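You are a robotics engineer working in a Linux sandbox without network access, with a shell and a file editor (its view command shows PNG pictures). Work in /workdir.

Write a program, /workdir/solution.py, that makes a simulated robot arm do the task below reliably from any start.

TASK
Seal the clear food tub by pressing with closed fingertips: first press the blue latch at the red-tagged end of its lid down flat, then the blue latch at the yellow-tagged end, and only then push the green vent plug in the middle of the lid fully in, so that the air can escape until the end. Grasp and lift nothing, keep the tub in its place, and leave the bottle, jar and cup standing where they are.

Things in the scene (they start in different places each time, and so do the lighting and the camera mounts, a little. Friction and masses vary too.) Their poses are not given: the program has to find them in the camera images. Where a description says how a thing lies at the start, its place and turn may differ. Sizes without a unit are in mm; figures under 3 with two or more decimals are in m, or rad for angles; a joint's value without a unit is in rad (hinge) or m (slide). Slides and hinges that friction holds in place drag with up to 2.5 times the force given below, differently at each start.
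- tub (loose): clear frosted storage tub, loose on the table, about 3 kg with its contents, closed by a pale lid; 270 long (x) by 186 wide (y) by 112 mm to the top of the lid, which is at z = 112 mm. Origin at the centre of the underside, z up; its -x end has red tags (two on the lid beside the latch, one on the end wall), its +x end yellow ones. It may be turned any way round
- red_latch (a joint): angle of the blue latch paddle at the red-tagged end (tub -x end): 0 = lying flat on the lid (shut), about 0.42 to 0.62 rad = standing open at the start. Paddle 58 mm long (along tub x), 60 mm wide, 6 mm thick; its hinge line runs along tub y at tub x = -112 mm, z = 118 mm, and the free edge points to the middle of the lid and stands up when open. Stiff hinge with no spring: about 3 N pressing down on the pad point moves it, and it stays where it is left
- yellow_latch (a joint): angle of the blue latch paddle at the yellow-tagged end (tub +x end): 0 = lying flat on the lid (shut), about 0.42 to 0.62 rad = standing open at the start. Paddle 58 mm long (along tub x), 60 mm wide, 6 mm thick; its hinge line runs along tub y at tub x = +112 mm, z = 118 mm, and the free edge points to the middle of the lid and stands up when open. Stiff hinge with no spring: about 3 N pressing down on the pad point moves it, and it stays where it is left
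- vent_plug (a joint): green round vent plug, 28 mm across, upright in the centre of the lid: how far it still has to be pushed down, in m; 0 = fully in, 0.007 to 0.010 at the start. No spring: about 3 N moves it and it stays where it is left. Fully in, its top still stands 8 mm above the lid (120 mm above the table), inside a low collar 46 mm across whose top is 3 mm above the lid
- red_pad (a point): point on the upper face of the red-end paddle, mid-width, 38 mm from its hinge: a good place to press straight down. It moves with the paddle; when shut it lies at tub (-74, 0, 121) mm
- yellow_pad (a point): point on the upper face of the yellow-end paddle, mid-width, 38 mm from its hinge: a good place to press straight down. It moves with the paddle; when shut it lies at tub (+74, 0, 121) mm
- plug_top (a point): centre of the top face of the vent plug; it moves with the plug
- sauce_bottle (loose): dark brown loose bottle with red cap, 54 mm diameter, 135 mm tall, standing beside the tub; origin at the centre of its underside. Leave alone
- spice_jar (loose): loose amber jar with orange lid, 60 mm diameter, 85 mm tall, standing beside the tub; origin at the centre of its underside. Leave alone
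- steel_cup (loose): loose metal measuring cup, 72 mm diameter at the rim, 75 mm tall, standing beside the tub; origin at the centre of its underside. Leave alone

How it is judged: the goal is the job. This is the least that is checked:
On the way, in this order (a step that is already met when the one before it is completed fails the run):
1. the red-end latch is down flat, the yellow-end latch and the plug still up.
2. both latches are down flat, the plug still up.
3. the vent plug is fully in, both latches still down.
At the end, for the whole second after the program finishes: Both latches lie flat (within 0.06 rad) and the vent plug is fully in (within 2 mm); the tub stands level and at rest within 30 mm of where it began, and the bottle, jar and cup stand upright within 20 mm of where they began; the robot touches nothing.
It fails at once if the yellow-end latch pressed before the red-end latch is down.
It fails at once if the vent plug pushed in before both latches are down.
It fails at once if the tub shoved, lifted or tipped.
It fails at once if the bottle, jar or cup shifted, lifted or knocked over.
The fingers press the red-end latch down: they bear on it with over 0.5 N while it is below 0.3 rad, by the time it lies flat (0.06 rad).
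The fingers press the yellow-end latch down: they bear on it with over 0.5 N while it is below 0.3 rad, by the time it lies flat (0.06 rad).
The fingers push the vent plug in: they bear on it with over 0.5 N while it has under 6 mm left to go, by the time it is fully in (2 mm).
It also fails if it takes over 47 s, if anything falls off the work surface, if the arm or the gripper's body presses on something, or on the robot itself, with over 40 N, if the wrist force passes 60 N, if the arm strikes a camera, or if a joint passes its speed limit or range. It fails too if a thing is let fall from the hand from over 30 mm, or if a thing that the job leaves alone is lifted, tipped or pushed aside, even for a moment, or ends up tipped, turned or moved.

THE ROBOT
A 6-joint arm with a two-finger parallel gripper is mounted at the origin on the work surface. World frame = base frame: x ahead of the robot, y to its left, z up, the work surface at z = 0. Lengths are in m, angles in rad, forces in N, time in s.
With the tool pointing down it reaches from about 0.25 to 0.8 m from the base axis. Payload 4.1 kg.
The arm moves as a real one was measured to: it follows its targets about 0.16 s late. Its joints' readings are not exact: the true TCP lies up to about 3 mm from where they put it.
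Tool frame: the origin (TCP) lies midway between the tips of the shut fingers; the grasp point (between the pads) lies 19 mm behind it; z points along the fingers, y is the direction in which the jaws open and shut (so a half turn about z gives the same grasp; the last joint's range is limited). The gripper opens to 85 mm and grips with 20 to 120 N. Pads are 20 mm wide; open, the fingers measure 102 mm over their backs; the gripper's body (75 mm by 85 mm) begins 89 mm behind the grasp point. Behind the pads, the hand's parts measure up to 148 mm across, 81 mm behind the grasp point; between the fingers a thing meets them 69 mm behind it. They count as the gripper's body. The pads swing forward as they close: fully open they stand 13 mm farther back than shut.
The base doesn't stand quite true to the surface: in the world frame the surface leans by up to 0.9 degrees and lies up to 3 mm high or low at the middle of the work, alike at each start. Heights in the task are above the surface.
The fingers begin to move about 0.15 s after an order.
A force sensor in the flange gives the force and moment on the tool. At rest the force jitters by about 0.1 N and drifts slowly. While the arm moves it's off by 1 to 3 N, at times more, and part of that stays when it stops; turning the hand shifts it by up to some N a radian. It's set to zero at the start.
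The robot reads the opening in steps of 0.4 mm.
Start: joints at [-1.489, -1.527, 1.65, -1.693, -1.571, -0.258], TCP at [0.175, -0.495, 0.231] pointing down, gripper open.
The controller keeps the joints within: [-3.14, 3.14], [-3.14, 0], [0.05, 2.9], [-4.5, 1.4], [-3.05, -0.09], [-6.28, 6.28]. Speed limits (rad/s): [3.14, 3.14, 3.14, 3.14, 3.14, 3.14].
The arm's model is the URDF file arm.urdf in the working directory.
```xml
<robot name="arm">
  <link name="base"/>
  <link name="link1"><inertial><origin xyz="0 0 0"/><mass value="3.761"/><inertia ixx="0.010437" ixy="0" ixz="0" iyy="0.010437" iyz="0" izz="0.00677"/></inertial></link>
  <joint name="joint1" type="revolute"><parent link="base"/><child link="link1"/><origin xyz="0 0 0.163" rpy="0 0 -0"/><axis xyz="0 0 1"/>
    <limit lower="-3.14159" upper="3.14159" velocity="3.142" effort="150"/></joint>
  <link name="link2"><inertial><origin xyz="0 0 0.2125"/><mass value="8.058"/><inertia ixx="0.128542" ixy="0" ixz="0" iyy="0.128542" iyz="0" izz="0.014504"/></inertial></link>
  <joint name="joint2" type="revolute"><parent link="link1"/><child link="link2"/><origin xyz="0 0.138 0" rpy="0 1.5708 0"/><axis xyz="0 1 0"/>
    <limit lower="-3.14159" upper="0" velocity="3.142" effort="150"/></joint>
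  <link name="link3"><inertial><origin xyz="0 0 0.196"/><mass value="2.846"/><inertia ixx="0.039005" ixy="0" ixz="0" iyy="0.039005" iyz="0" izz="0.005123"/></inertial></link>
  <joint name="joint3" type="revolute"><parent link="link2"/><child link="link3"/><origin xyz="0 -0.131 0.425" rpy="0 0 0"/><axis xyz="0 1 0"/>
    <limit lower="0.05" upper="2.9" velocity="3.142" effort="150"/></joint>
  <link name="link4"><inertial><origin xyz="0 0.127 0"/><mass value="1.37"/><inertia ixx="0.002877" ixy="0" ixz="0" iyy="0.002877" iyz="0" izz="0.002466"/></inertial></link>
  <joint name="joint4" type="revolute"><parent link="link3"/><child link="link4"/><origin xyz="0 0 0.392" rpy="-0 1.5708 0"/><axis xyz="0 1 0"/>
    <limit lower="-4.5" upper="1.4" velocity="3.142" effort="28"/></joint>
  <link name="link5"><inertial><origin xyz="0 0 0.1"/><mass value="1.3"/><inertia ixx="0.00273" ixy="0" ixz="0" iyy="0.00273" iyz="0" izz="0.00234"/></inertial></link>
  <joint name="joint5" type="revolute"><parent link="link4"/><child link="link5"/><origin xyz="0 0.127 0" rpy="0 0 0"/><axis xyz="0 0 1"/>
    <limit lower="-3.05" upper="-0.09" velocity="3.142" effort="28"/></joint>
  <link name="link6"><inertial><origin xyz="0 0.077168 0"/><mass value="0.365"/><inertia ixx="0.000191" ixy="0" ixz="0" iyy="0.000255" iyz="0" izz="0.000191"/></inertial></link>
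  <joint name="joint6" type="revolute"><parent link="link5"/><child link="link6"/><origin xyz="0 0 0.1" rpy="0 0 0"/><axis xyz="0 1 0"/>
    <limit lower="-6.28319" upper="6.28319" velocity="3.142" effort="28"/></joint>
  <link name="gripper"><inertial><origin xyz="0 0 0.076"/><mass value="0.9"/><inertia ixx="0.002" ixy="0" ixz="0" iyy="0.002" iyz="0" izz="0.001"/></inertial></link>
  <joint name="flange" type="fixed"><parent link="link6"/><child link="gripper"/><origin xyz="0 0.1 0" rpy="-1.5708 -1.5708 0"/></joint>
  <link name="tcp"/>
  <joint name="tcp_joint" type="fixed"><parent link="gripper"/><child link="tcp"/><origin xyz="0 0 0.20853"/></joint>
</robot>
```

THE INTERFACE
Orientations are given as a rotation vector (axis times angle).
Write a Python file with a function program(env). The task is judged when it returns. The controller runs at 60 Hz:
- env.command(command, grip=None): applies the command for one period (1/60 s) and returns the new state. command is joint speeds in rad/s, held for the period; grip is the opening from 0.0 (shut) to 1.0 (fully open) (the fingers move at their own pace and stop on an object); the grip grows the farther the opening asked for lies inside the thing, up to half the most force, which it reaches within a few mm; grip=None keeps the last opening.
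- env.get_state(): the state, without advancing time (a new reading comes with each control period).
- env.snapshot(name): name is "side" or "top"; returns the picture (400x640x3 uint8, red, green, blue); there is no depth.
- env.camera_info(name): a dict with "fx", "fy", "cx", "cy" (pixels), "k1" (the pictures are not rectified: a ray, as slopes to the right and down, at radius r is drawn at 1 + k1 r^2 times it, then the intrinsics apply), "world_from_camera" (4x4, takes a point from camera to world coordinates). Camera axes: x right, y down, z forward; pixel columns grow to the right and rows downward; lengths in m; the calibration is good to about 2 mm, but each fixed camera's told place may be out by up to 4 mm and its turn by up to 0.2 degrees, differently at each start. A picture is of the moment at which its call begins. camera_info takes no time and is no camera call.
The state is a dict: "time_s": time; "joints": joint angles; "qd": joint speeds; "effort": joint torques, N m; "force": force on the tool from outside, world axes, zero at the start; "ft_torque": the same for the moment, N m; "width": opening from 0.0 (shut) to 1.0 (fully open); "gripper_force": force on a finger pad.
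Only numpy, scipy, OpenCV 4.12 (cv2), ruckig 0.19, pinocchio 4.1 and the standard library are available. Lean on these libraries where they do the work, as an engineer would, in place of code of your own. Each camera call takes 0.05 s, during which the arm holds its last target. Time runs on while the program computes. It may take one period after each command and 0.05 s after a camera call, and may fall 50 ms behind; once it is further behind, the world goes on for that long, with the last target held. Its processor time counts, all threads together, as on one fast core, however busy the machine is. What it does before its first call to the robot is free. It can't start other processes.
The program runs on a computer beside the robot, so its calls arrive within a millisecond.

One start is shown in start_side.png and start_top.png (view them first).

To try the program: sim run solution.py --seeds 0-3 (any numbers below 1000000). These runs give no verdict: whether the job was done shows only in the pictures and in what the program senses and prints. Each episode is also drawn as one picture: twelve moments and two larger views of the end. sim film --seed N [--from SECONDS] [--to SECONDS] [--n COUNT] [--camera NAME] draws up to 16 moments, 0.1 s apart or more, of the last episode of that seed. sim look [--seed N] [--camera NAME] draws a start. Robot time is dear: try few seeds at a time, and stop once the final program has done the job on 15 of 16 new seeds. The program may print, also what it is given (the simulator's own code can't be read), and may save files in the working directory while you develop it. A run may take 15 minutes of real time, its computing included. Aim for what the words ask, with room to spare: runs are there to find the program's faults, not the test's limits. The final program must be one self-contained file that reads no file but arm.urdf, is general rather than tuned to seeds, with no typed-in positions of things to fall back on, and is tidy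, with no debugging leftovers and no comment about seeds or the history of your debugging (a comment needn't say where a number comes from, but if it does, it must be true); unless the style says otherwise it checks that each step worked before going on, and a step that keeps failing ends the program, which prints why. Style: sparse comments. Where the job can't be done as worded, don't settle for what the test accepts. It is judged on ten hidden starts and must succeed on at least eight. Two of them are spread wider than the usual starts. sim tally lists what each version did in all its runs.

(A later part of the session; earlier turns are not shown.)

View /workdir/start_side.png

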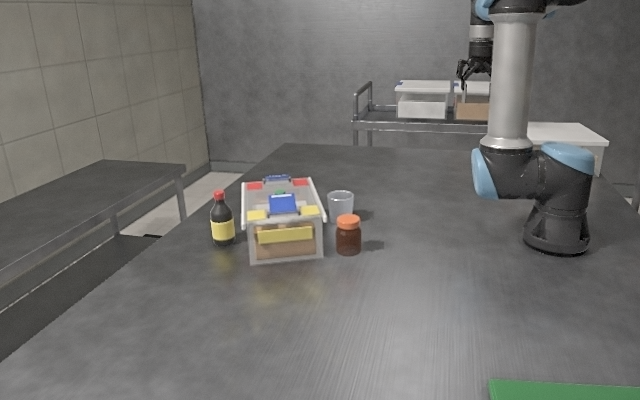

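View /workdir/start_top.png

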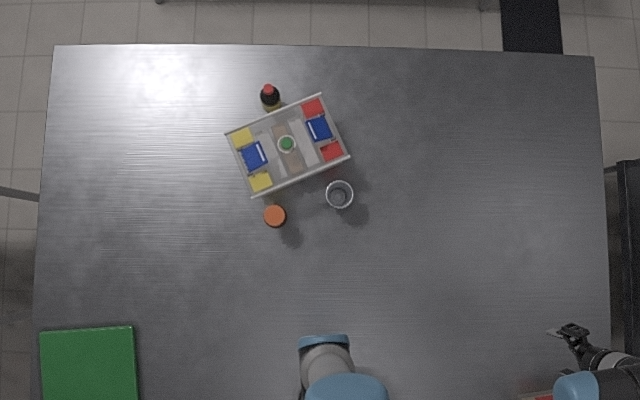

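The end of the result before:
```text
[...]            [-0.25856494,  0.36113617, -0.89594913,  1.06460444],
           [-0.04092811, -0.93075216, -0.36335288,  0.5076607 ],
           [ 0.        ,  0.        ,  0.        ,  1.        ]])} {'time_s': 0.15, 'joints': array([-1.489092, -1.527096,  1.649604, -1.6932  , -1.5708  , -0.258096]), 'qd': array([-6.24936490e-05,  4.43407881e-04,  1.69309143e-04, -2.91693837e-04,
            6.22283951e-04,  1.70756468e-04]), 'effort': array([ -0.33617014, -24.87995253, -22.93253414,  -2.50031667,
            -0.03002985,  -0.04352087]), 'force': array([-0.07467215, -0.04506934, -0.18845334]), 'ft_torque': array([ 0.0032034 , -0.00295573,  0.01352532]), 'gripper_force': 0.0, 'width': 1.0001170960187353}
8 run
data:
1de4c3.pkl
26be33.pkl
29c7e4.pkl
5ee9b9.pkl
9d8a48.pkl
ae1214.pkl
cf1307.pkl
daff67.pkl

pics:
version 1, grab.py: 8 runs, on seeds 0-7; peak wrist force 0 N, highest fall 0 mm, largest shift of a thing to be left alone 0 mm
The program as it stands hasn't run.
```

```bash
cd /workdir; i=0; for h in 26be33 1de4c3 5ee9b9 daff67 29c7e4 cf1307 9d8a48 ae1214; do mv data/$h.pkl data/s$i.pkl; i=$((i+1)); done
cat > view.py <<'E'
import pickle,cv2,numpy as np
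T=[];S=[]
for i in range(8):
    d=pickle.load(open(f'data/s{i}.pkl','rb'))
    T.append(cv2.resize(d['top'][0][50:270,220:450],None,fx=2,fy=2,interpolation=cv2.INTER_CUBIC))
    S.append(cv2.resize(d['side'][0][140:300,190:420],None,fx=2,fy=2,interpolation=cv2.INTER_CUBIC))
for n,L in(('T',T),('S',S)):
    cv2.imwrite(f'{n}.png',np.vstack([np.hstack(L[:4]),np.hstack(L[4:])])[...,::-1])
E
python view.py
```

View /workdir/T.png

View /workdir/S.png

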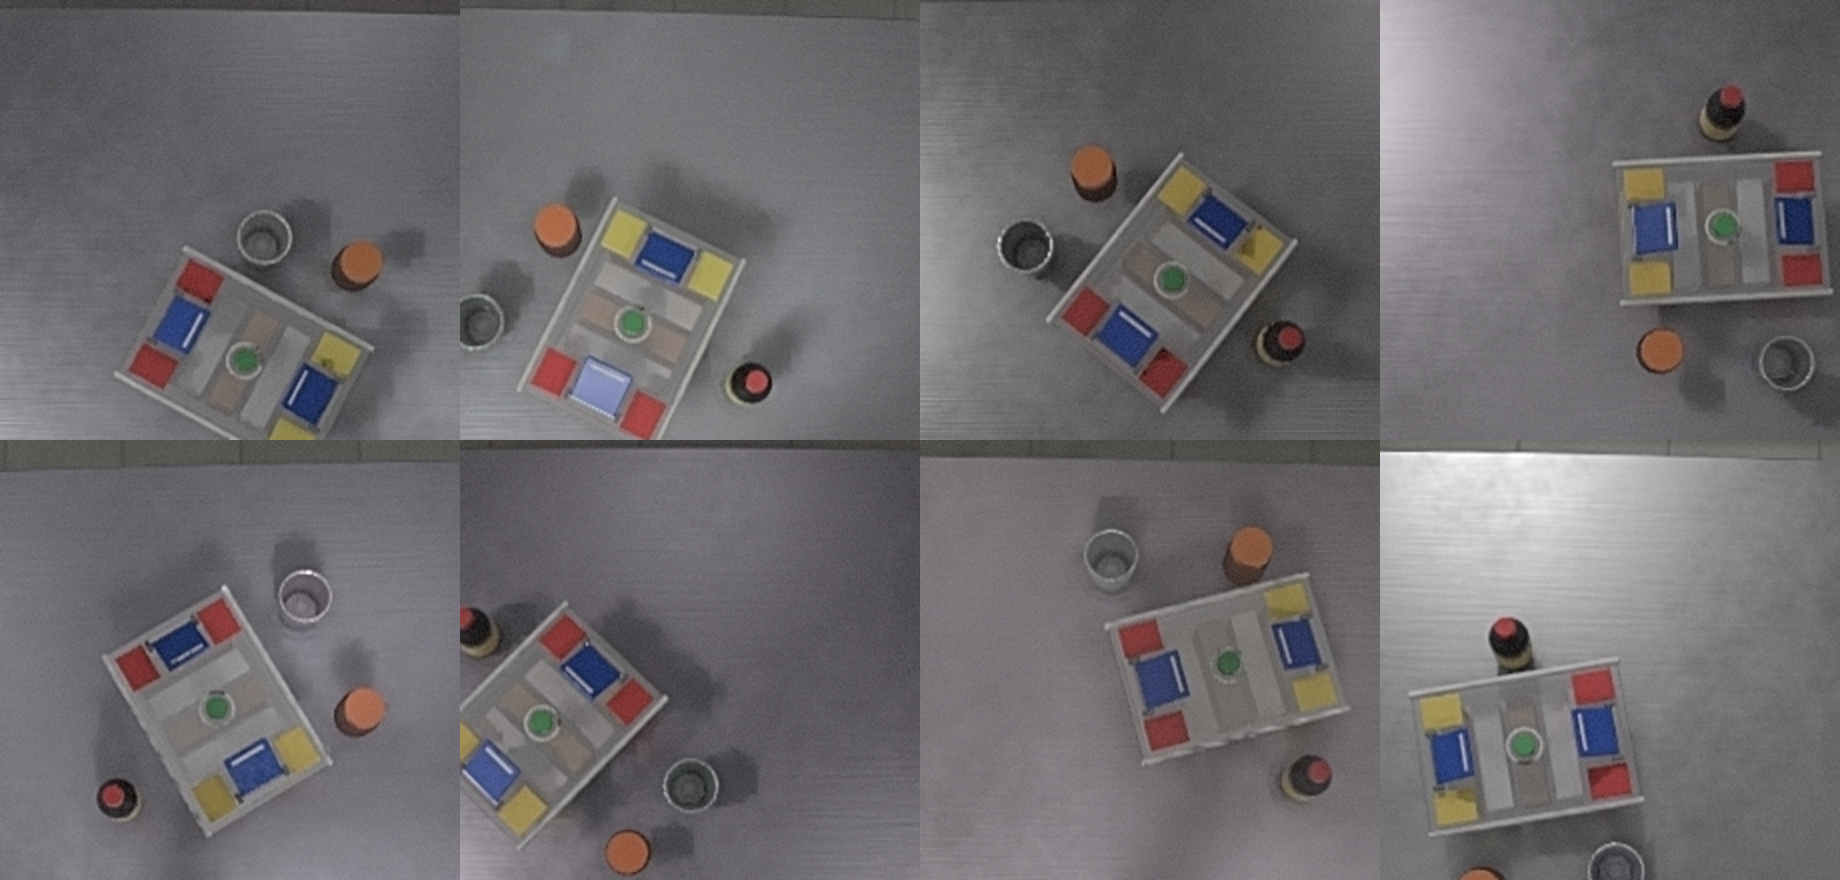

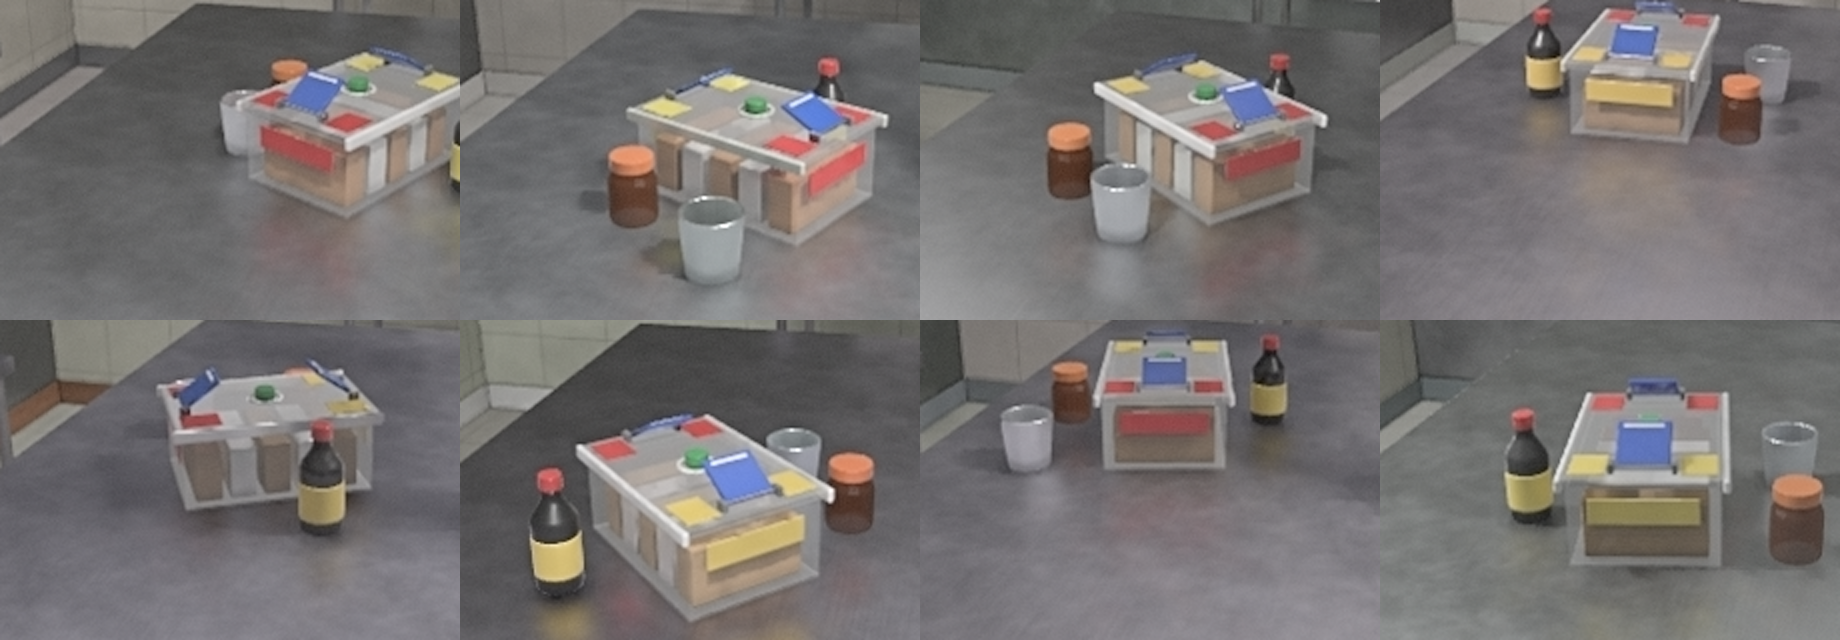

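```bash
cd /workdir; cat > meas.py <<'E'
import pickle,cv2,numpy as np
np.set_printoptions(precision=1,suppress=True,linewidth=200)
def project(cam,P):
    T=cam['world_from_camera'];p=(P-T[:3,3])@T[:3,:3];s=p[...,:2]/p[...,2:]
    s=s*(1+cam['k1']*(s**2).sum(-1,keepdims=True))
    return s*[cam['fx'],cam['fy']]+[cam['cx'],cam['cy']]
out=[]
for i in range(8):
    d=pickle.load(open(f'data/s{i}.pkl','rb'));im,cam=d['top']
    xs=np.arange(.1,.95,.002);ys=np.arange(-.5,.5,.002)
    G=np.stack(np.broadcast_arrays(xs[:,None],ys[None],.112),-1)
    r=cv2.remap(im,project(cam,G).astype('f4'),None,cv2.INTER_LINEAR)
    hsv=cv2.cvtColor(r,cv2.COLOR_RGB2HSV);h,s,v=cv2.split(hsv)
    B={}
    for n,m in dict(r=(h<6)|(h>170),y=(h>18)&(h<36),g=(h>50)&(h<85)).items():
        k,l,st,c=cv2.connectedComponentsWithStats((m&(s>80)&(v>40)).astype('u1'))
        B[n]=[(np.array([.1+c[j,1]*.002,-.5+c[j,0]*.002]),st[j,4]*4,np.median(hsv[l==j],0)) for j in range(1,k) if 60<st[j,4]<1000]
    g=[b for b in B['g'] if b[1]<1200][0][0]
    R=sorted(B['r'],key=lambda b:-b[1])[:2];Y=sorted(B['y'],key=lambda b:-b[1])[:2]
    c=np.mean([b[0] for b in R+Y],0);u=Y[0][0]+Y[1][0]-R[0][0]-R[1][0];u/=np.linalg.norm(u);M=np.array([u,[-u[1],u[0]]])
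    print(i,c*1e3,np.degrees(np.arctan2(u[1],u[0])))
    for n in B:
        for b in B[n]:print('   ',n,M@(b[0]-c)*1e3,b[1],b[2])
    a,b=np.meshgrid(np.arange(-.16,.16,.0007),np.arange(-.12,.12,.0007))
    P=np.dstack([c+np.dstack([a,b])@M,a*0+.112])
    out.append(cv2.remap(im,project(cam,P).astype('f4'),None,cv2.INTER_CUBIC))
cv2.imwrite('T.png',np.vstack([np.hstack(out[:4]),np.hstack(out[4:])])[...,::-1])
E
python meas.py
```

View /workdir/T.png

```text
0 [459.7 -22.7] -117.87930759545178
    r [  52.9 -149.2] 760 [  1.  114.5 117. ]
    r [-95.6 -59.8] 1944 [  0. 144. 124.]
    r [-95.9  59.8] 1968 [  0. 149. 119.]
    y [ 95.5 -59.7] 1736 [ 26. 117. 145.]
    y [95.9 59.7] 1744 [ 26. 118. 143.]
    g [-286. -505.] 468 [68. 94. 59.]
    g [0.3 0.7] 280 [65. 95. 98.]
1 [509.5  55.6] -25.053951602623513
    r [-95.5 -59.7] 1940 [  0. 141. 158.]
    r [-95.2  59.7] 1936 [  0. 145. 160.]
    r [   2.2 -166.2] 936 [  0.  114.5 129. ]
    y [ 95.  -59.2] 1736 [ 27. 114. 170.]
    y [95.6 59.2] 1708 [ 27. 116. 170.]
    g [-497.9  223.9] 572 [66. 90. 84.]
    g [0.8 0.9] 272 [ 65.  93. 123.]
2 [550.8  -6.4] -38.29745029194357
    r [-95.8 -59.8] 1944 [  0. 144. 103.]
    r [  32.6 -154.8] 828 [  0. 114.  95.]
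    r [-95.6  59.8] 1928 [  0. 139. 110.]
    y [ 95.6 -60.2] 2024 [ 23. 127. 131.]
    y [95.8 60.2] 2012 [ 23. 126. 136.]
    g [-617.6  132.4] 3800 [ 65. 103.  92.]
    g [1.7 0.9] 300 [64. 96. 89.]
3 [ 611.1 -151.3] 94.00250668068007
    r [-95.6  60.2] 1972 [  0. 144. 111.]
    r [-96.2 -60.2] 1988 [  0. 145. 114.]
    r [ -23. -169.] 744 [  0.  113.5 108. ]
    y [95.5 60.2] 1980 [ 22. 121. 143.]
    y [ 96.2 -60.2] 1852 [ 22. 122. 145.]
    g [-1.4 -1.8] 368 [ 65.   99.5 106. ]
4 [592.    1.6] -151.018668318196
    r [  27.4 -166.9] 812 [176. 114. 120.]
    r [-95.5 -59.6] 1856 [  0. 146. 116.]
    r [-95.7  59.6] 1916 [  0. 142. 132.]
    y [ 95.6 -59.6] 1644 [ 23. 121. 131.]
    y [95.7 59.6] 1680 [ 23. 117. 159.]
    g [ 154.9 -633.7] 3844 [ 66. 106. 120.]
    g [-1.7  0.6] 276 [ 66.  92. 102.]
5 [551.8 171.7] 135.7844438217042
    r [-94.7  60. ] 1992 [  0. 146. 123.]
    r [-95.5 -60. ] 1972 [  0. 146. 127.]
    r [ -24.9 -169.8] 780 [177. 116. 117.]
    y [94.9 59.9] 1808 [ 22.  116.5 157. ]
    y [ 95.3 -59.9] 1728 [ 22. 116. 159.]
    g [495.3  72.5] 468 [67. 92. 62.]
    g [ 0.4 -2.4] 292 [ 65.  94. 112.]
Traceback (most recent call last):
  File "/workdir/meas.py", line 18, in <module>
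    g=[b for b in B['g'] if b[1]<1200][0][0]
      ~~~~~~~~~~~~~~~~~~~~~~~~~~~~~~~~^^^
IndexError: list index out of range
```

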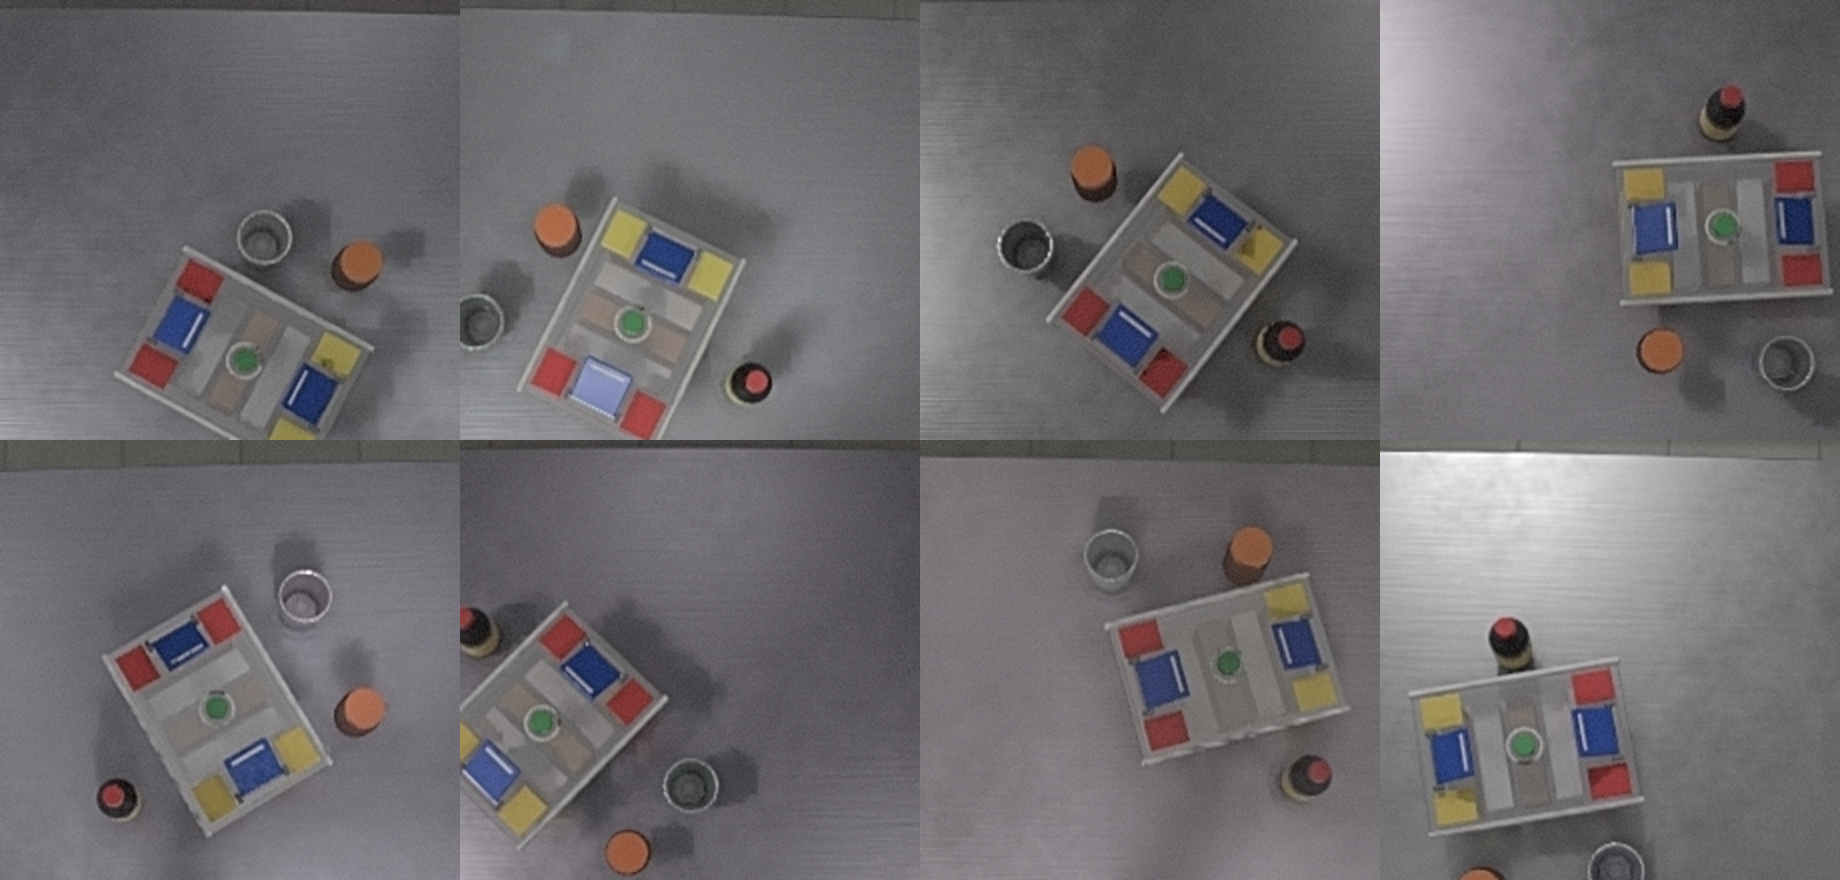

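```bash
cd /workdir; cat > solution.py <<'E'
"""Seal the tub with shut fingertips: red-end latch, yellow-end latch, vent plug."""
from itertools import combinations

import cv2
import numpy as np
import pinocchio as pin
from ruckig import InputParameter, Ruckig, Synchronization, Trajectory

cv2.setNumThreads(1)

DT = 1 / 60

# Tub frame, m.
LID_Z = 0.112
PAD_X = 0.076
PAD_SHUT_Z = 0.121
PLUG_IN_Z = 0.120
LATCH_CLEAR_Z = 0.166
PLUG_CLEAR_Z = 0.137
TRAVEL_Z = 0.190
APPROACH_Z = 0.230
MARKS = [("red", -0.096, -0.060), ("red", -0.096, 0.060),
         ("yellow", 0.096, -0.060), ("yellow", 0.096, 0.060),
         ("green", 0.0, 0.0)]

TOUCH_FORCE = 1.5
SEAT_FORCE = 15.0  # twice the most that a latch or the plug drags
PRESS_SPEED = 0.020
CREEP_SPEED = 0.003
ATTEMPTS = 3
TIME_LIMIT = 44.0


class StepFailed(Exception):
    pass


def back_project(cam, pixels, z):
    drawn = (pixels - [cam["cx"], cam["cy"]]) / [cam["fx"], cam["fy"]]
    slopes = drawn
    for _ in range(8):
        slopes = drawn / (1 + cam["k1"] * np.sum(slopes**2, axis=1, keepdims=True))
    pose = np.asarray(cam["world_from_camera"])
    rays = np.c_[slopes, np.ones(len(slopes))] @ pose[:3, :3].T
    return pose[:2, 3] + rays[:, :2] * (z - pose[2, 3]) / rays[:, 2:]


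def colour_blobs(image, cam, saturation):
    """Colour and world place (x + iy) of each patch the size of a tag or the plug."""
    hue, sat, val = cv2.split(cv2.cvtColor(cv2.GaussianBlur(image, (3, 3), 0), cv2.COLOR_RGB2HSV))
    vivid = (sat > saturation) & (val > 30)
    kinds = [("red", (hue < 7) | (hue > 165), LID_Z, 1200, 3400),
             ("yellow", (hue > 16) & (hue < 38), LID_Z, 1100, 3400),
             ("green", (hue > 48) & (hue < 88), PLUG_IN_Z + 0.007, 150, 1300)]
    blobs = []
    for colour, mask, z, least_mm2, most_mm2 in kinds:
        _, _, stats, centres = cv2.connectedComponentsWithStats((mask & vivid).astype(np.uint8))
        for count, centre in zip(stats[1:, cv2.CC_STAT_AREA], centres[1:]):
            if count < 15:
                continue
            points = back_project(cam, centre + [[0, 0], [1, 0], [0, 1]], z)
            area_mm2 = 1e6 * count * abs(np.linalg.det(points[1:] - points[0]))
            if least_mm2 < area_mm2 < most_mm2:
                blobs.append((colour, complex(*points[0])))
    return blobs


def fit_rigid(pairs):
    mean = pairs.mean(axis=0)
    turn = np.exp(1j * np.angle(np.vdot(*(pairs - mean).T)))
    return mean[1] - turn * mean[0], turn


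def match_marks(blobs):
    """The largest set of (mark, blob) pairs that agree on one tub pose."""
    pairs = np.array([(complex(x, y), place) for colour, x, y in MARKS
                      for seen, place in blobs if seen == colour])
    best = []
    for two in combinations(pairs, 2):
        origin, turn = fit_rigid(np.array(two))
        agreeing = pairs[np.abs(origin + turn * pairs[:, 0] - pairs[:, 1]) < 0.006]
        if len(agreeing) > len(best):
            best = agreeing
    return best


def find_tub(env):
    cam = env.camera_info("top")
    for _ in range(ATTEMPTS):
        image = env.snapshot("top")
        pairs = max((match_marks(colour_blobs(image, cam, s)) for s in (65, 45, 85, 30, 105)), key=len)
        if len(pairs) >= 4:
            origin, turn = fit_rigid(pairs)
            return pin.SE3(pin.rpy.rpyToMatrix(0.0, 0.0, np.angle(turn)),
                           np.array([origin.real, origin.imag, 0.0]))
    raise StepFailed("the tub's tags and plug were not found in the top picture")


def profile(start, goal, speed, acceleration):
    """A jerk-limited straight move, one point per control period."""
    n = len(start)
    request, path = InputParameter(n), Trajectory(n)
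    request.current_position = list(start)
    request.target_position = list(goal)
    request.max_velocity = [speed] * n
    request.max_acceleration = [acceleration] * n
    request.max_jerk = [8 * acceleration] * n
    request.synchronization = Synchronization.Phase
    Ruckig(n).calculate(request, path)
    for t in np.arange(DT, path.duration + DT, DT):
        yield np.array(path.at_time(min(t, path.duration))[0])


class Arm:
    def __init__(self, env):
        self.model = pin.buildModelFromUrdf("arm.urdf")
        self.data = self.model.createData()
        self.frame = self.model.getFrameId("tcp")
        self.env = env
        self.state = env.get_state()
        self.q = np.array(self.state["joints"])

    def fk(self, q):
        pin.framesForwardKinematics(self.model, self.data, q)
        return self.data.oMf[self.frame].copy()

    def ik(self, pose, q):
        for _ in range(100):
            error = pin.log6(self.fk(q).actInv(pose)).vector
            if np.linalg.norm(error) < 1e-7:
                if np.all((q > self.model.lowerPositionLimit) & (q < self.model.upperPositionLimit)):
                    return q
                break
            jacobian = pin.computeFrameJacobian(self.model, self.data, q, self.frame)
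            change = np.linalg.lstsq(jacobian, error, rcond=1e-4)[0]
            q = q + change / max(1.0, np.abs(change).max() / 0.2)
        raise StepFailed(f"{pose.translation.round(3)} is out of reach")

    def tip(self):
        return self.fk(np.array(self.state["joints"])).translation.copy()

    def target(self):
        return self.fk(self.q).translation.copy()

    def step(self, q):
        speeds = np.clip((q - self.q) / DT, -2.0, 2.0)
        self.state = self.env.command(speeds, grip=0.0)
        self.q = self.q + speeds * DT

    def step_to(self, point):
        self.step(self.ik(pin.SE3(self.fk(self.q).rotation, point), self.q))

    def hold(self, seconds):
        """Stand still and return the mean force."""
        forces = []
        for _ in range(round(seconds / DT)):
            self.step(self.q)
            forces.append(self.state["force"])
        return np.mean(forces, axis=0)

    def move_line(self, point):
        for p in profile(self.target(), point, 0.25, 0.8):
            self.step_to(p)

    def move_z(self, z):
        self.move_line([*self.target()[:2], z])

    def swing_to(self, point, heading):
        """Joint move to a point, tool down, tool x along the heading either way round."""
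        now = self.target()
        guess = self.q.copy()
        guess[0] += np.arctan2(point[1], point[0]) - np.arctan2(now[1], now[0])
        x = heading if heading @ self.fk(guess).rotation[:, 0] > 0 else -heading
        z = np.array([0.0, 0.0, -1.0])
        goal = self.ik(pin.SE3(np.column_stack([x, np.cross(z, x), z]), point), guess)
        for q in profile(self.q, goal, 1.0, 1.8):
            self.step(q)


def push_down(arm, creep_z, floor_z):
    """Descend to a firm stop. Returns its height and the travel under load, or None."""
    arm.hold(0.35)
    zero = arm.hold(0.15)
    point = arm.target()
    touch_z = arm.tip()[2]
    speed, firm = 0.0, 0
    while point[2] > floor_z and arm.state["time_s"] < TIME_LIMIT:
        force = arm.state["force"] - zero
        z = arm.tip()[2]
        if np.hypot(*force[:2]) > SEAT_FORCE:
            break
        if force[2] < TOUCH_FORCE:
            touch_z = z
        firm = firm + 1 if force[2] > SEAT_FORCE else 0
        if firm * DT >= 0.25 or force[2] > 2 * SEAT_FORCE:
            return z, touch_z - z
        # The arm lags its target, so it creeps near the stop and eases off as the load rises.
        wanted = np.clip(CREEP_SPEED + 4 * (point[2] - creep_z), CREEP_SPEED, PRESS_SPEED)
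        wanted *= np.clip((SEAT_FORCE + 2 - force[2]) / 8, 0, 1)
        speed = min(wanted, speed + 0.1 * DT)
        point[2] -= speed * DT
        arm.step_to(point)
    return None


def press(arm, name, seat, clear_z, tolerance, least_travel):
    """Press a part until it has given way and stops at its seat. Returns that height."""
    travel = 0.0
    for _ in range(ATTEMPTS):
        arm.move_line([*seat[:2], arm.target()[2]])
        arm.move_z(clear_z)
        stop = push_down(arm, seat[2] + tolerance, seat[2] - tolerance - 0.003)
        arm.move_z(TRAVEL_Z)
        if stop is None:
            fault = "no firm stop was reached"
        else:
            height, travel = stop[0], max(travel, stop[1])
            if abs(height - seat[2]) > tolerance:
                fault = f"it stopped {1e3 * (height - seat[2]):+.1f} mm from its seat"
            elif travel < least_travel:
                fault = f"it gave way by only {1e3 * travel:.1f} mm"
            else:
                print(f"{name}: seated at {1e3 * height:.1f} mm after {1e3 * travel:.1f} mm of travel")
                return height
        print(f"{name}: {fault}")
        if arm.state["time_s"] > TIME_LIMIT - 4:
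            raise StepFailed(f"{name}: {fault}, and time has run out")
    raise StepFailed(f"{name}: {fault}, after {ATTEMPTS} attempts")


def seal(arm, tub):
    def on_lid(x, z):
        return tub.act(np.array([x, 0.0, z]))

    arm.swing_to(on_lid(-PAD_X, APPROACH_Z), tub.rotation[:, 0])
    if arm.state["width"] > 0.05:
        arm.hold(1.0)
        if arm.state["width"] > 0.05:
            raise StepFailed("the fingers did not shut")

    # Each seat that has been felt narrows down the height of the next.
    red = press(arm, "red latch", on_lid(-PAD_X, PAD_SHUT_Z), LATCH_CLEAR_Z,
                tolerance=0.008, least_travel=0.008)
    yellow = press(arm, "yellow latch", on_lid(PAD_X, red), LATCH_CLEAR_Z,
                   tolerance=0.004, least_travel=0.008)
    rise = (red + yellow) / 2 - PAD_SHUT_Z
    press(arm, "vent plug", on_lid(0.0, PLUG_IN_Z + rise), PLUG_CLEAR_Z + rise,
          tolerance=0.002, least_travel=0.004)
    arm.hold(0.4)


def program(env):
    arm = Arm(env)
    try:
        seal(arm, find_tub(env))
        print("tub sealed")
    except StepFailed as failure:
        print(f"stopped: {failure}")
E
cat > tail.txt <<'E'

_program=program
def program(env):
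    import pickle,hashlib
    class W:
        L=[]
        def __getattr__(s,n): return getattr(env,n)
        def command(s,c,grip=None):
            st=env.command(c,grip=grip); s.L.append((np.array(c),st)); return st
    d={n:(env.snapshot(n),env.camera_info(n)) for n in("top","side")}
    d['q0']=env.get_state()['joints']
    w=W();w.L=[];_program(w)
    d['end']=env.snapshot('side');d['log']=w.L
    h=hashlib.md5(np.array(d['top'][1]['world_from_camera']).tobytes()).hexdigest()[:6]
    print(h);pickle.dump(d,open(f'data/run_{h}.pkl','wb'))
E
cat > tp.py <<'E'
import pickle,time,numpy as np,solution as S
class E:
    def __init__(s,im,c):s.im,s.c=im,c
    def snapshot(s,n):return s.im
    def camera_info(s,n):return s.c
for i in range(8):
    im,c=pickle.load(open(f'data/s{i}.pkl','rb'))['top']
    t=time.time();T=S.find_tub(E(im,c));t=time.time()-t
    r=[]
    for g,o in[(.45,0),(1.8,0),(.6,90),([1.15,1,.85],0),([.85,1,1.15],0),([.95,1.1,.95],0)]:
        try:r.append(round(1e3*np.linalg.norm(S.find_tub(E(np.clip(im*np.array(g)+o,0,255).astype('u1'),c)).translation-T.translation),1))
        except S.StepFailed:r.append(-1)
    print(i,T.translation.round(4),round(t,3),[len(S.match_marks(S.colour_blobs(im,c,s))) for s in(30,45,65,85,105)],np.array(r))
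E
python tp.py && cat solution.py tail.txt > dev.py && sim run dev.py --seeds 0-1; ls pics
```

```text
0 [ 0.4596 -0.0226  0.    ] 0.027 [5, 5, 5, 5, 4] [ 0.1  0.1  0.1  0.5 -1.   0.3]
1 [0.5092 0.0556 0.    ] 0.017 [5, 5, 5, 5, 3] [ 0.1  0.5  0.3  0.  -1.   0.4]
2 [ 0.5505 -0.0063  0.    ] 0.017 [5, 5, 5, 5, 4] [0.1 0.1 0.1 0.6 0.1 0.4]
3 [ 0.6108 -0.1509  0.    ] 0.017 [5, 5, 5, 5, 4] [0.1 0.1 0.1 0.5 0.2 0.1]
4 [0.5918 0.0016 0.    ] 0.016 [5, 5, 5, 5, 4] [0.1 0.1 0.1 0.3 0.2 0.1]
5 [0.5515 0.1719 0.    ] 0.018 [5, 5, 5, 5, 4] [0.2 0.4 0.  0.5 0.2 0.3]
6 [ 0.6468 -0.1074  0.    ] 0.016 [5, 5, 5, 4, 3] [0.  0.  0.1 0.3 0.5 0.3]
7 [0.5278 0.1183 0.    ] 0.016 [5, 5, 5, 5, 3] [0.  0.4 0.2 0.3 0.3 0.3]
seed 0: ran (25.05 s)
  peaks (forces smoothed over 0.04 s; joint_speed as a share of its limit): {'wrist_N': 20.95, 'joint_speed': 0.32}
  printed:
    red latch: seated at 117.6 mm after 32.0 mm of travel
    yellow latch: seated at 116.6 mm after 28.4 mm of travel
    vent plug: seated at 116.3 mm after 8.4 mm of travel
    tub sealed
    26be33
seed 1: ran (24.53 s)
  peaks (forces smoothed over 0.04 s; joint_speed as a share of its limit): {'wrist_N': 20.06, 'joint_speed': 0.32}
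  printed:
    red latch: seated at 116.8 mm after 20.1 mm of travel
    yellow latch: seated at 118.7 mm after 27.9 mm of travel
    vent plug: seated at 117.0 mm after 8.0 mm of travel
    tub sealed
    1de4c3
seed 0 drawn, picture: /workdir/pics/film_10_0.png
seed 1 drawn, picture: /workdir/pics/film_10_1.png
2 run
film_10_0.png
film_10_1.png
```

View /workdir/pics/film_10_0.png

```bash
cd /workdir; cat > plot.py <<'E'
import sys,pickle,numpy as np,cv2,solution as S
rows=[]
for h in sys.argv[1:]:
    d=pickle.load(open(f'data/run_{h}.pkl','rb'))
    class E:
        def get_state(s):return d['log'][0][1]
    a=S.Arm(E());t=np.array([s['time_s'] for c,s in d['log']]);F=np.array([s['force'] for c,s in d['log']])
    z=np.array([a.fk(s['joints']).translation[2] for c,s in d['log']])
    zt=np.array([a.fk(q).translation[2] for q in d['q0']+np.cumsum([c for c,s in d['log']],0)/60])
    im=np.full((450,1800,3),255,'u1')
    for f in range(-10,35,5):
        y=int(330-f*10);cv2.line(im,(0,y),(1800,y),(220,)*3);cv2.putText(im,f'{f}N {120+2*f}mm',(0,y),0,.4,(0,0,0))
    for v,c in((F[:,0],(0,160,0)),(F[:,1],(255,0,0)),(F[:,2],(0,0,255)),((z-.12)*500,(0,0,0)),((zt-.12)*500,(150,150,150))):
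        cv2.polylines(im,[np.c_[t*1800/t[-1],330-v*10].astype('i4')],False,c)
    rows.append(im)
cv2.imwrite('P.png',np.vstack(rows))
E
python plot.py 26be33 1de4c3
```

View /workdir/P.png

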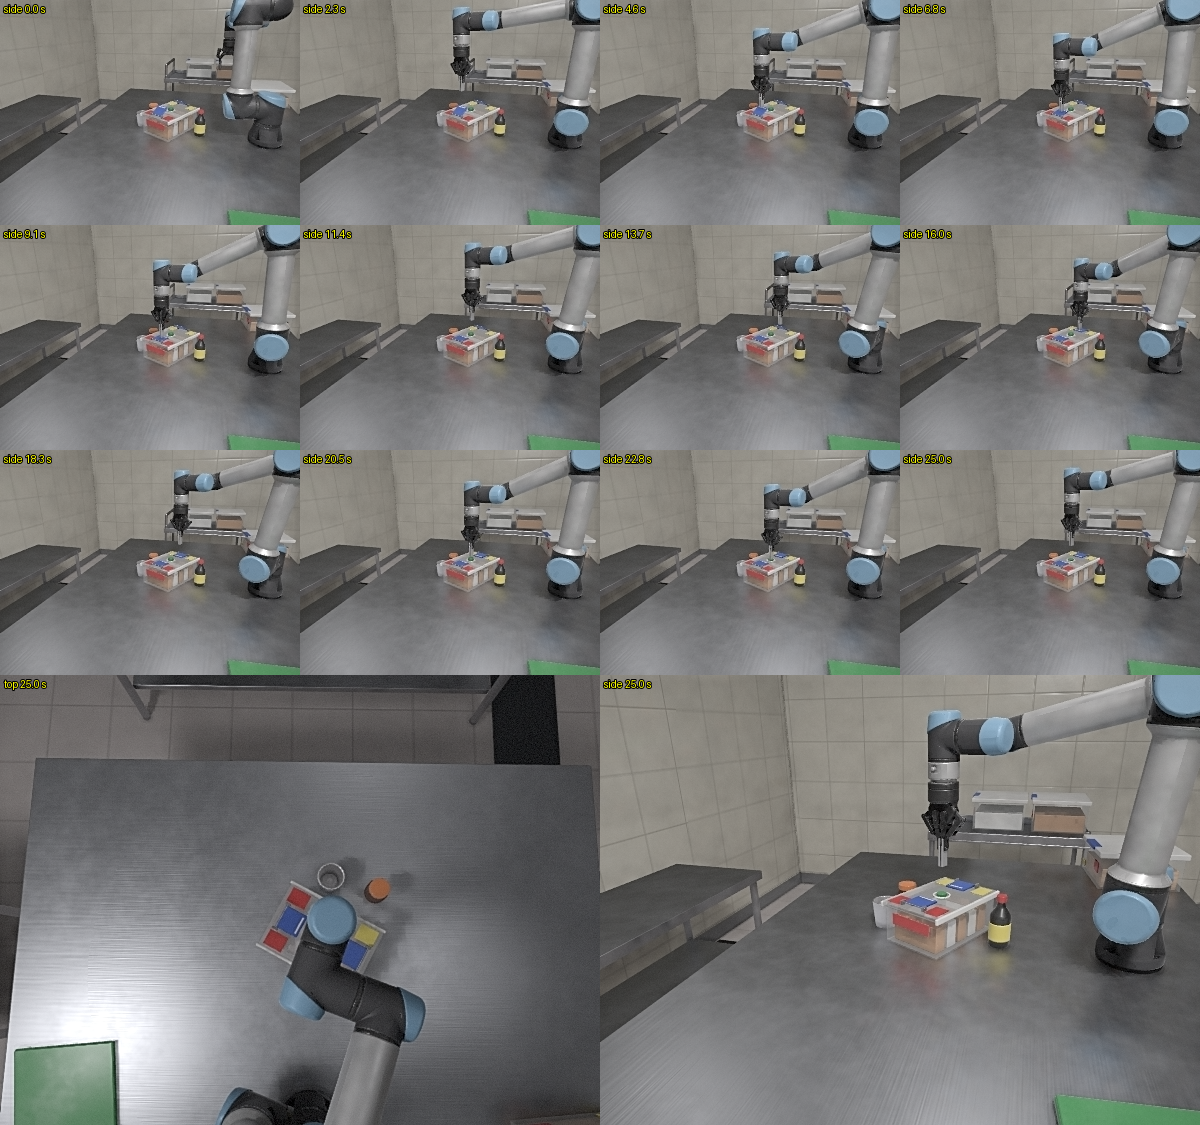

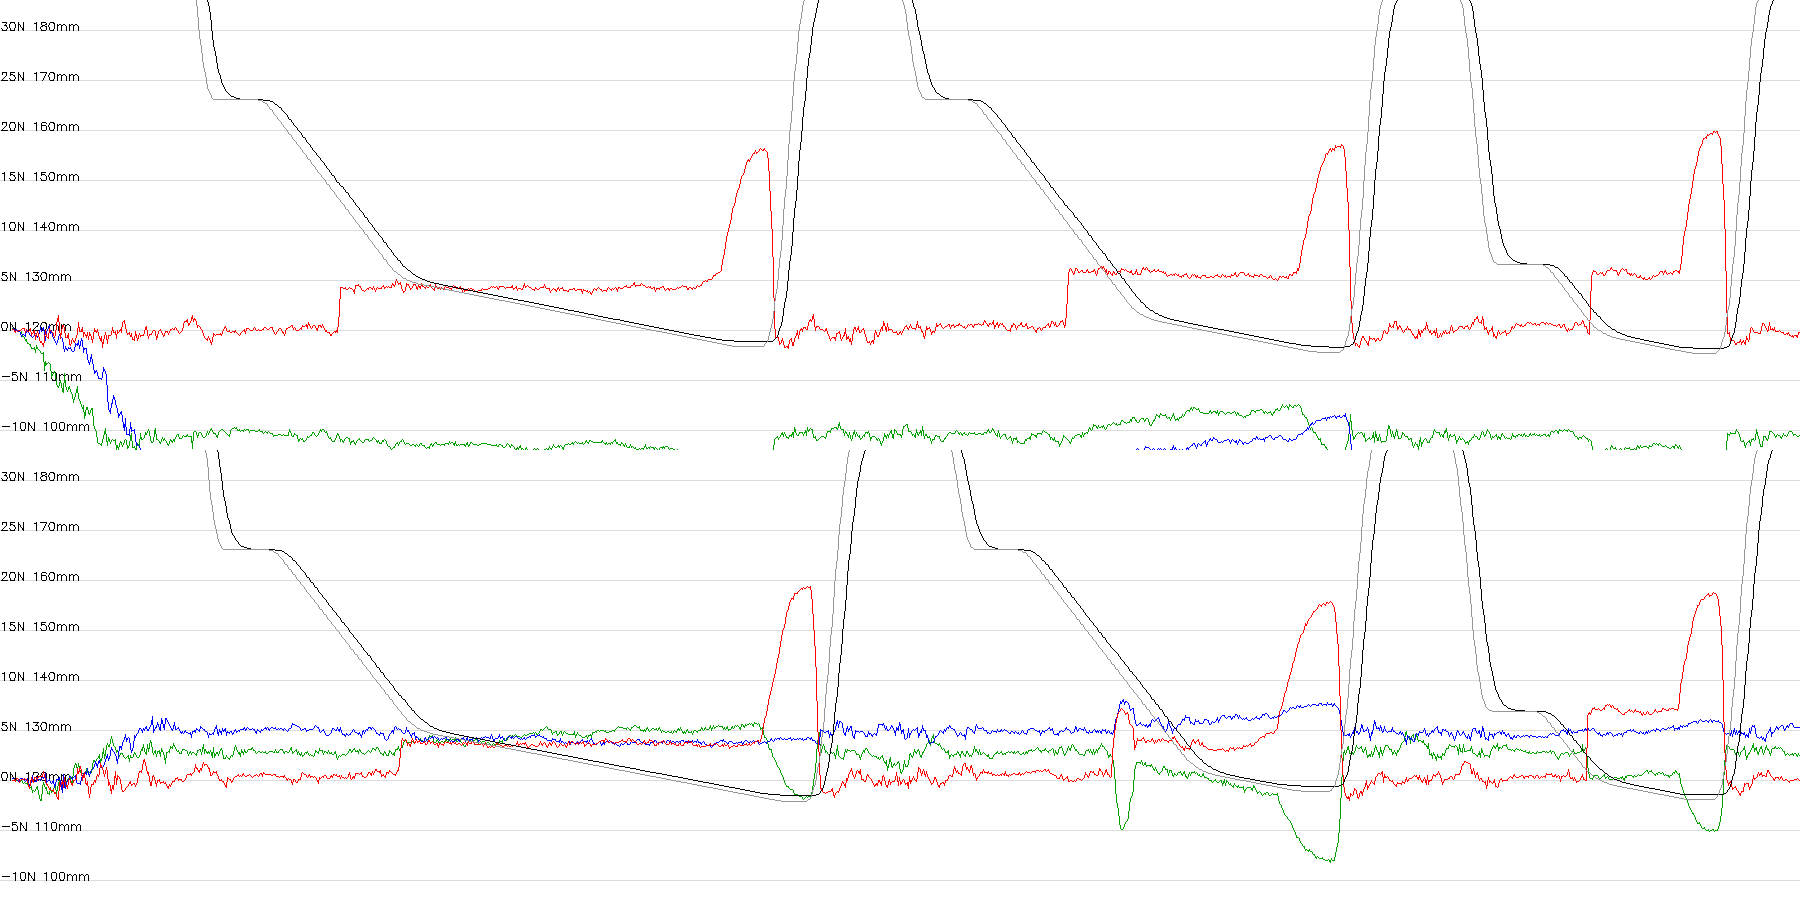

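```bash
cd /workdir; python - <<'E'
s=open('solution.py').read()
def r(a,b):
    global s
    assert s.count(a)==1,a
    s=s.replace(a,b)
r("PAD_X = 0.076","PAD_X = 0.080  # keeps the fingertips' inner edge on the face of a raised paddle")
r("CREEP_SPEED = 0.003\n","CREEP_SPEED = 0.003\nSIDE_YIELD = 0.0003  # m/s per N, so that the tub is not dragged\n")
r("        point[2] -= speed * DT\n","        point[2] -= speed * DT\n        if force[2] > TOUCH_FORCE:\n            point[:2] += SIDE_YIELD * force[:2] * DT\n")
r('''image = env.snapshot("top")''','''image = white_balance(env.snapshot("top"))''')
r("def colour_blobs(",'''def white_balance(image):
    grey = np.median(image[::4, ::4], axis=(0, 1)) + 1
    return cv2.transform(image, np.diag(grey.mean() / grey))


def colour_blobs(''')
r("tolerance=0.008","tolerance=0.010");r("tolerance=0.004","tolerance=0.005")
open('solution.py','w').write(s)
E
python tp.py; cat solution.py tail.txt > dev.py; sim run dev.py --seeds 1,3,6; sed -i 's/;F=np.array(\[s\[.force.\] for c,s in d\[.log.\]\])/&;F=F-F[-10:].mean(0)/' plot.py; python plot.py 1de4c3 daff67 9d8a48; time sim look --seed 20 --camera top; file pics/*
```

View /workdir/P.png

```text
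0 [ 0.4596 -0.0227  0.    ] 0.025 [5, 5, 5, 5, 4] [0.1 0.1 0.1 0.1 0.1 0. ]
1 [0.5092 0.0557 0.    ] 0.018 [5, 5, 5, 5, 3] [0.2 0.9 0.3 0.1 0.  0.2]
2 [ 0.5506 -0.0062  0.    ] 0.018 [5, 5, 5, 5, 4] [0.2 0.1 0.1 0.  0.1 0.1]
3 [ 0.6108 -0.1508  0.    ] 0.018 [5, 5, 5, 5, 4] [0.1 0.1 0.3 0.  0.1 0.1]
4 [0.5918 0.0015 0.    ] 0.016 [5, 5, 5, 5, 4] [0.1 0.1 0.1 0.  0.1 0. ]
5 [0.5516 0.1719 0.    ] 0.017 [5, 5, 5, 5, 4] [0.1 0.3 0.3 0.1 0.1 0.1]
6 [ 0.6468 -0.1074  0.    ] 0.017 [5, 5, 5, 4, 3] [0.1 0.1 0.1 0.  0.1 0.1]
7 [0.5279 0.1183 0.    ] 0.017 [5, 5, 5, 5, 3] [0.  0.4 0.3 0.1 0.1 0. ]
seed 1: ran (25.63 s)
  peaks (forces smoothed over 0.04 s; joint_speed as a share of its limit): {'wrist_N': 17.69, 'joint_speed': 0.32}
  printed:
    red latch: seated at 116.9 mm after 18.2 mm of travel
    yellow latch: seated at 118.7 mm after 26.9 mm of travel
    vent plug: seated at 117.0 mm after 8.0 mm of travel
    tub sealed
    1de4c3
seed 3: ran (25.68 s)
  peaks (forces smoothed over 0.04 s; joint_speed as a share of its limit): {'wrist_N': 16.0, 'joint_speed': 0.32}
  printed:
    red latch: seated at 119.1 mm after 22.1 mm of travel
    yellow latch: seated at 119.0 mm after 27.3 mm of travel
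    vent plug: seated at 118.3 mm after 9.7 mm of travel
    tub sealed
    daff67
seed 6: ran (25.75 s)
  peaks (forces smoothed over 0.04 s; joint_speed as a share of its limit): {'wrist_N': 16.65, 'joint_speed': 0.32}
  printed:
    red latch: seated at 119.3 mm after 19.3 mm of travel
    yellow latch: seated at 119.9 mm after 22.7 mm of travel
    vent plug: seated at 118.7 mm after 10.1 mm of travel
    tub sealed
    9d8a48
seed 1 drawn, picture: /workdir/pics/film_13_1.png
seed 3 drawn, picture: /workdir/pics/film_13_3.png
seed 6 drawn, picture: /workdir/pics/film_13_6.png
3 run
picture: /workdir/pics/look_1.png

real	0m1.438s
user	0m0.025s
sys	0m0.004s
bash: file: command not found
```

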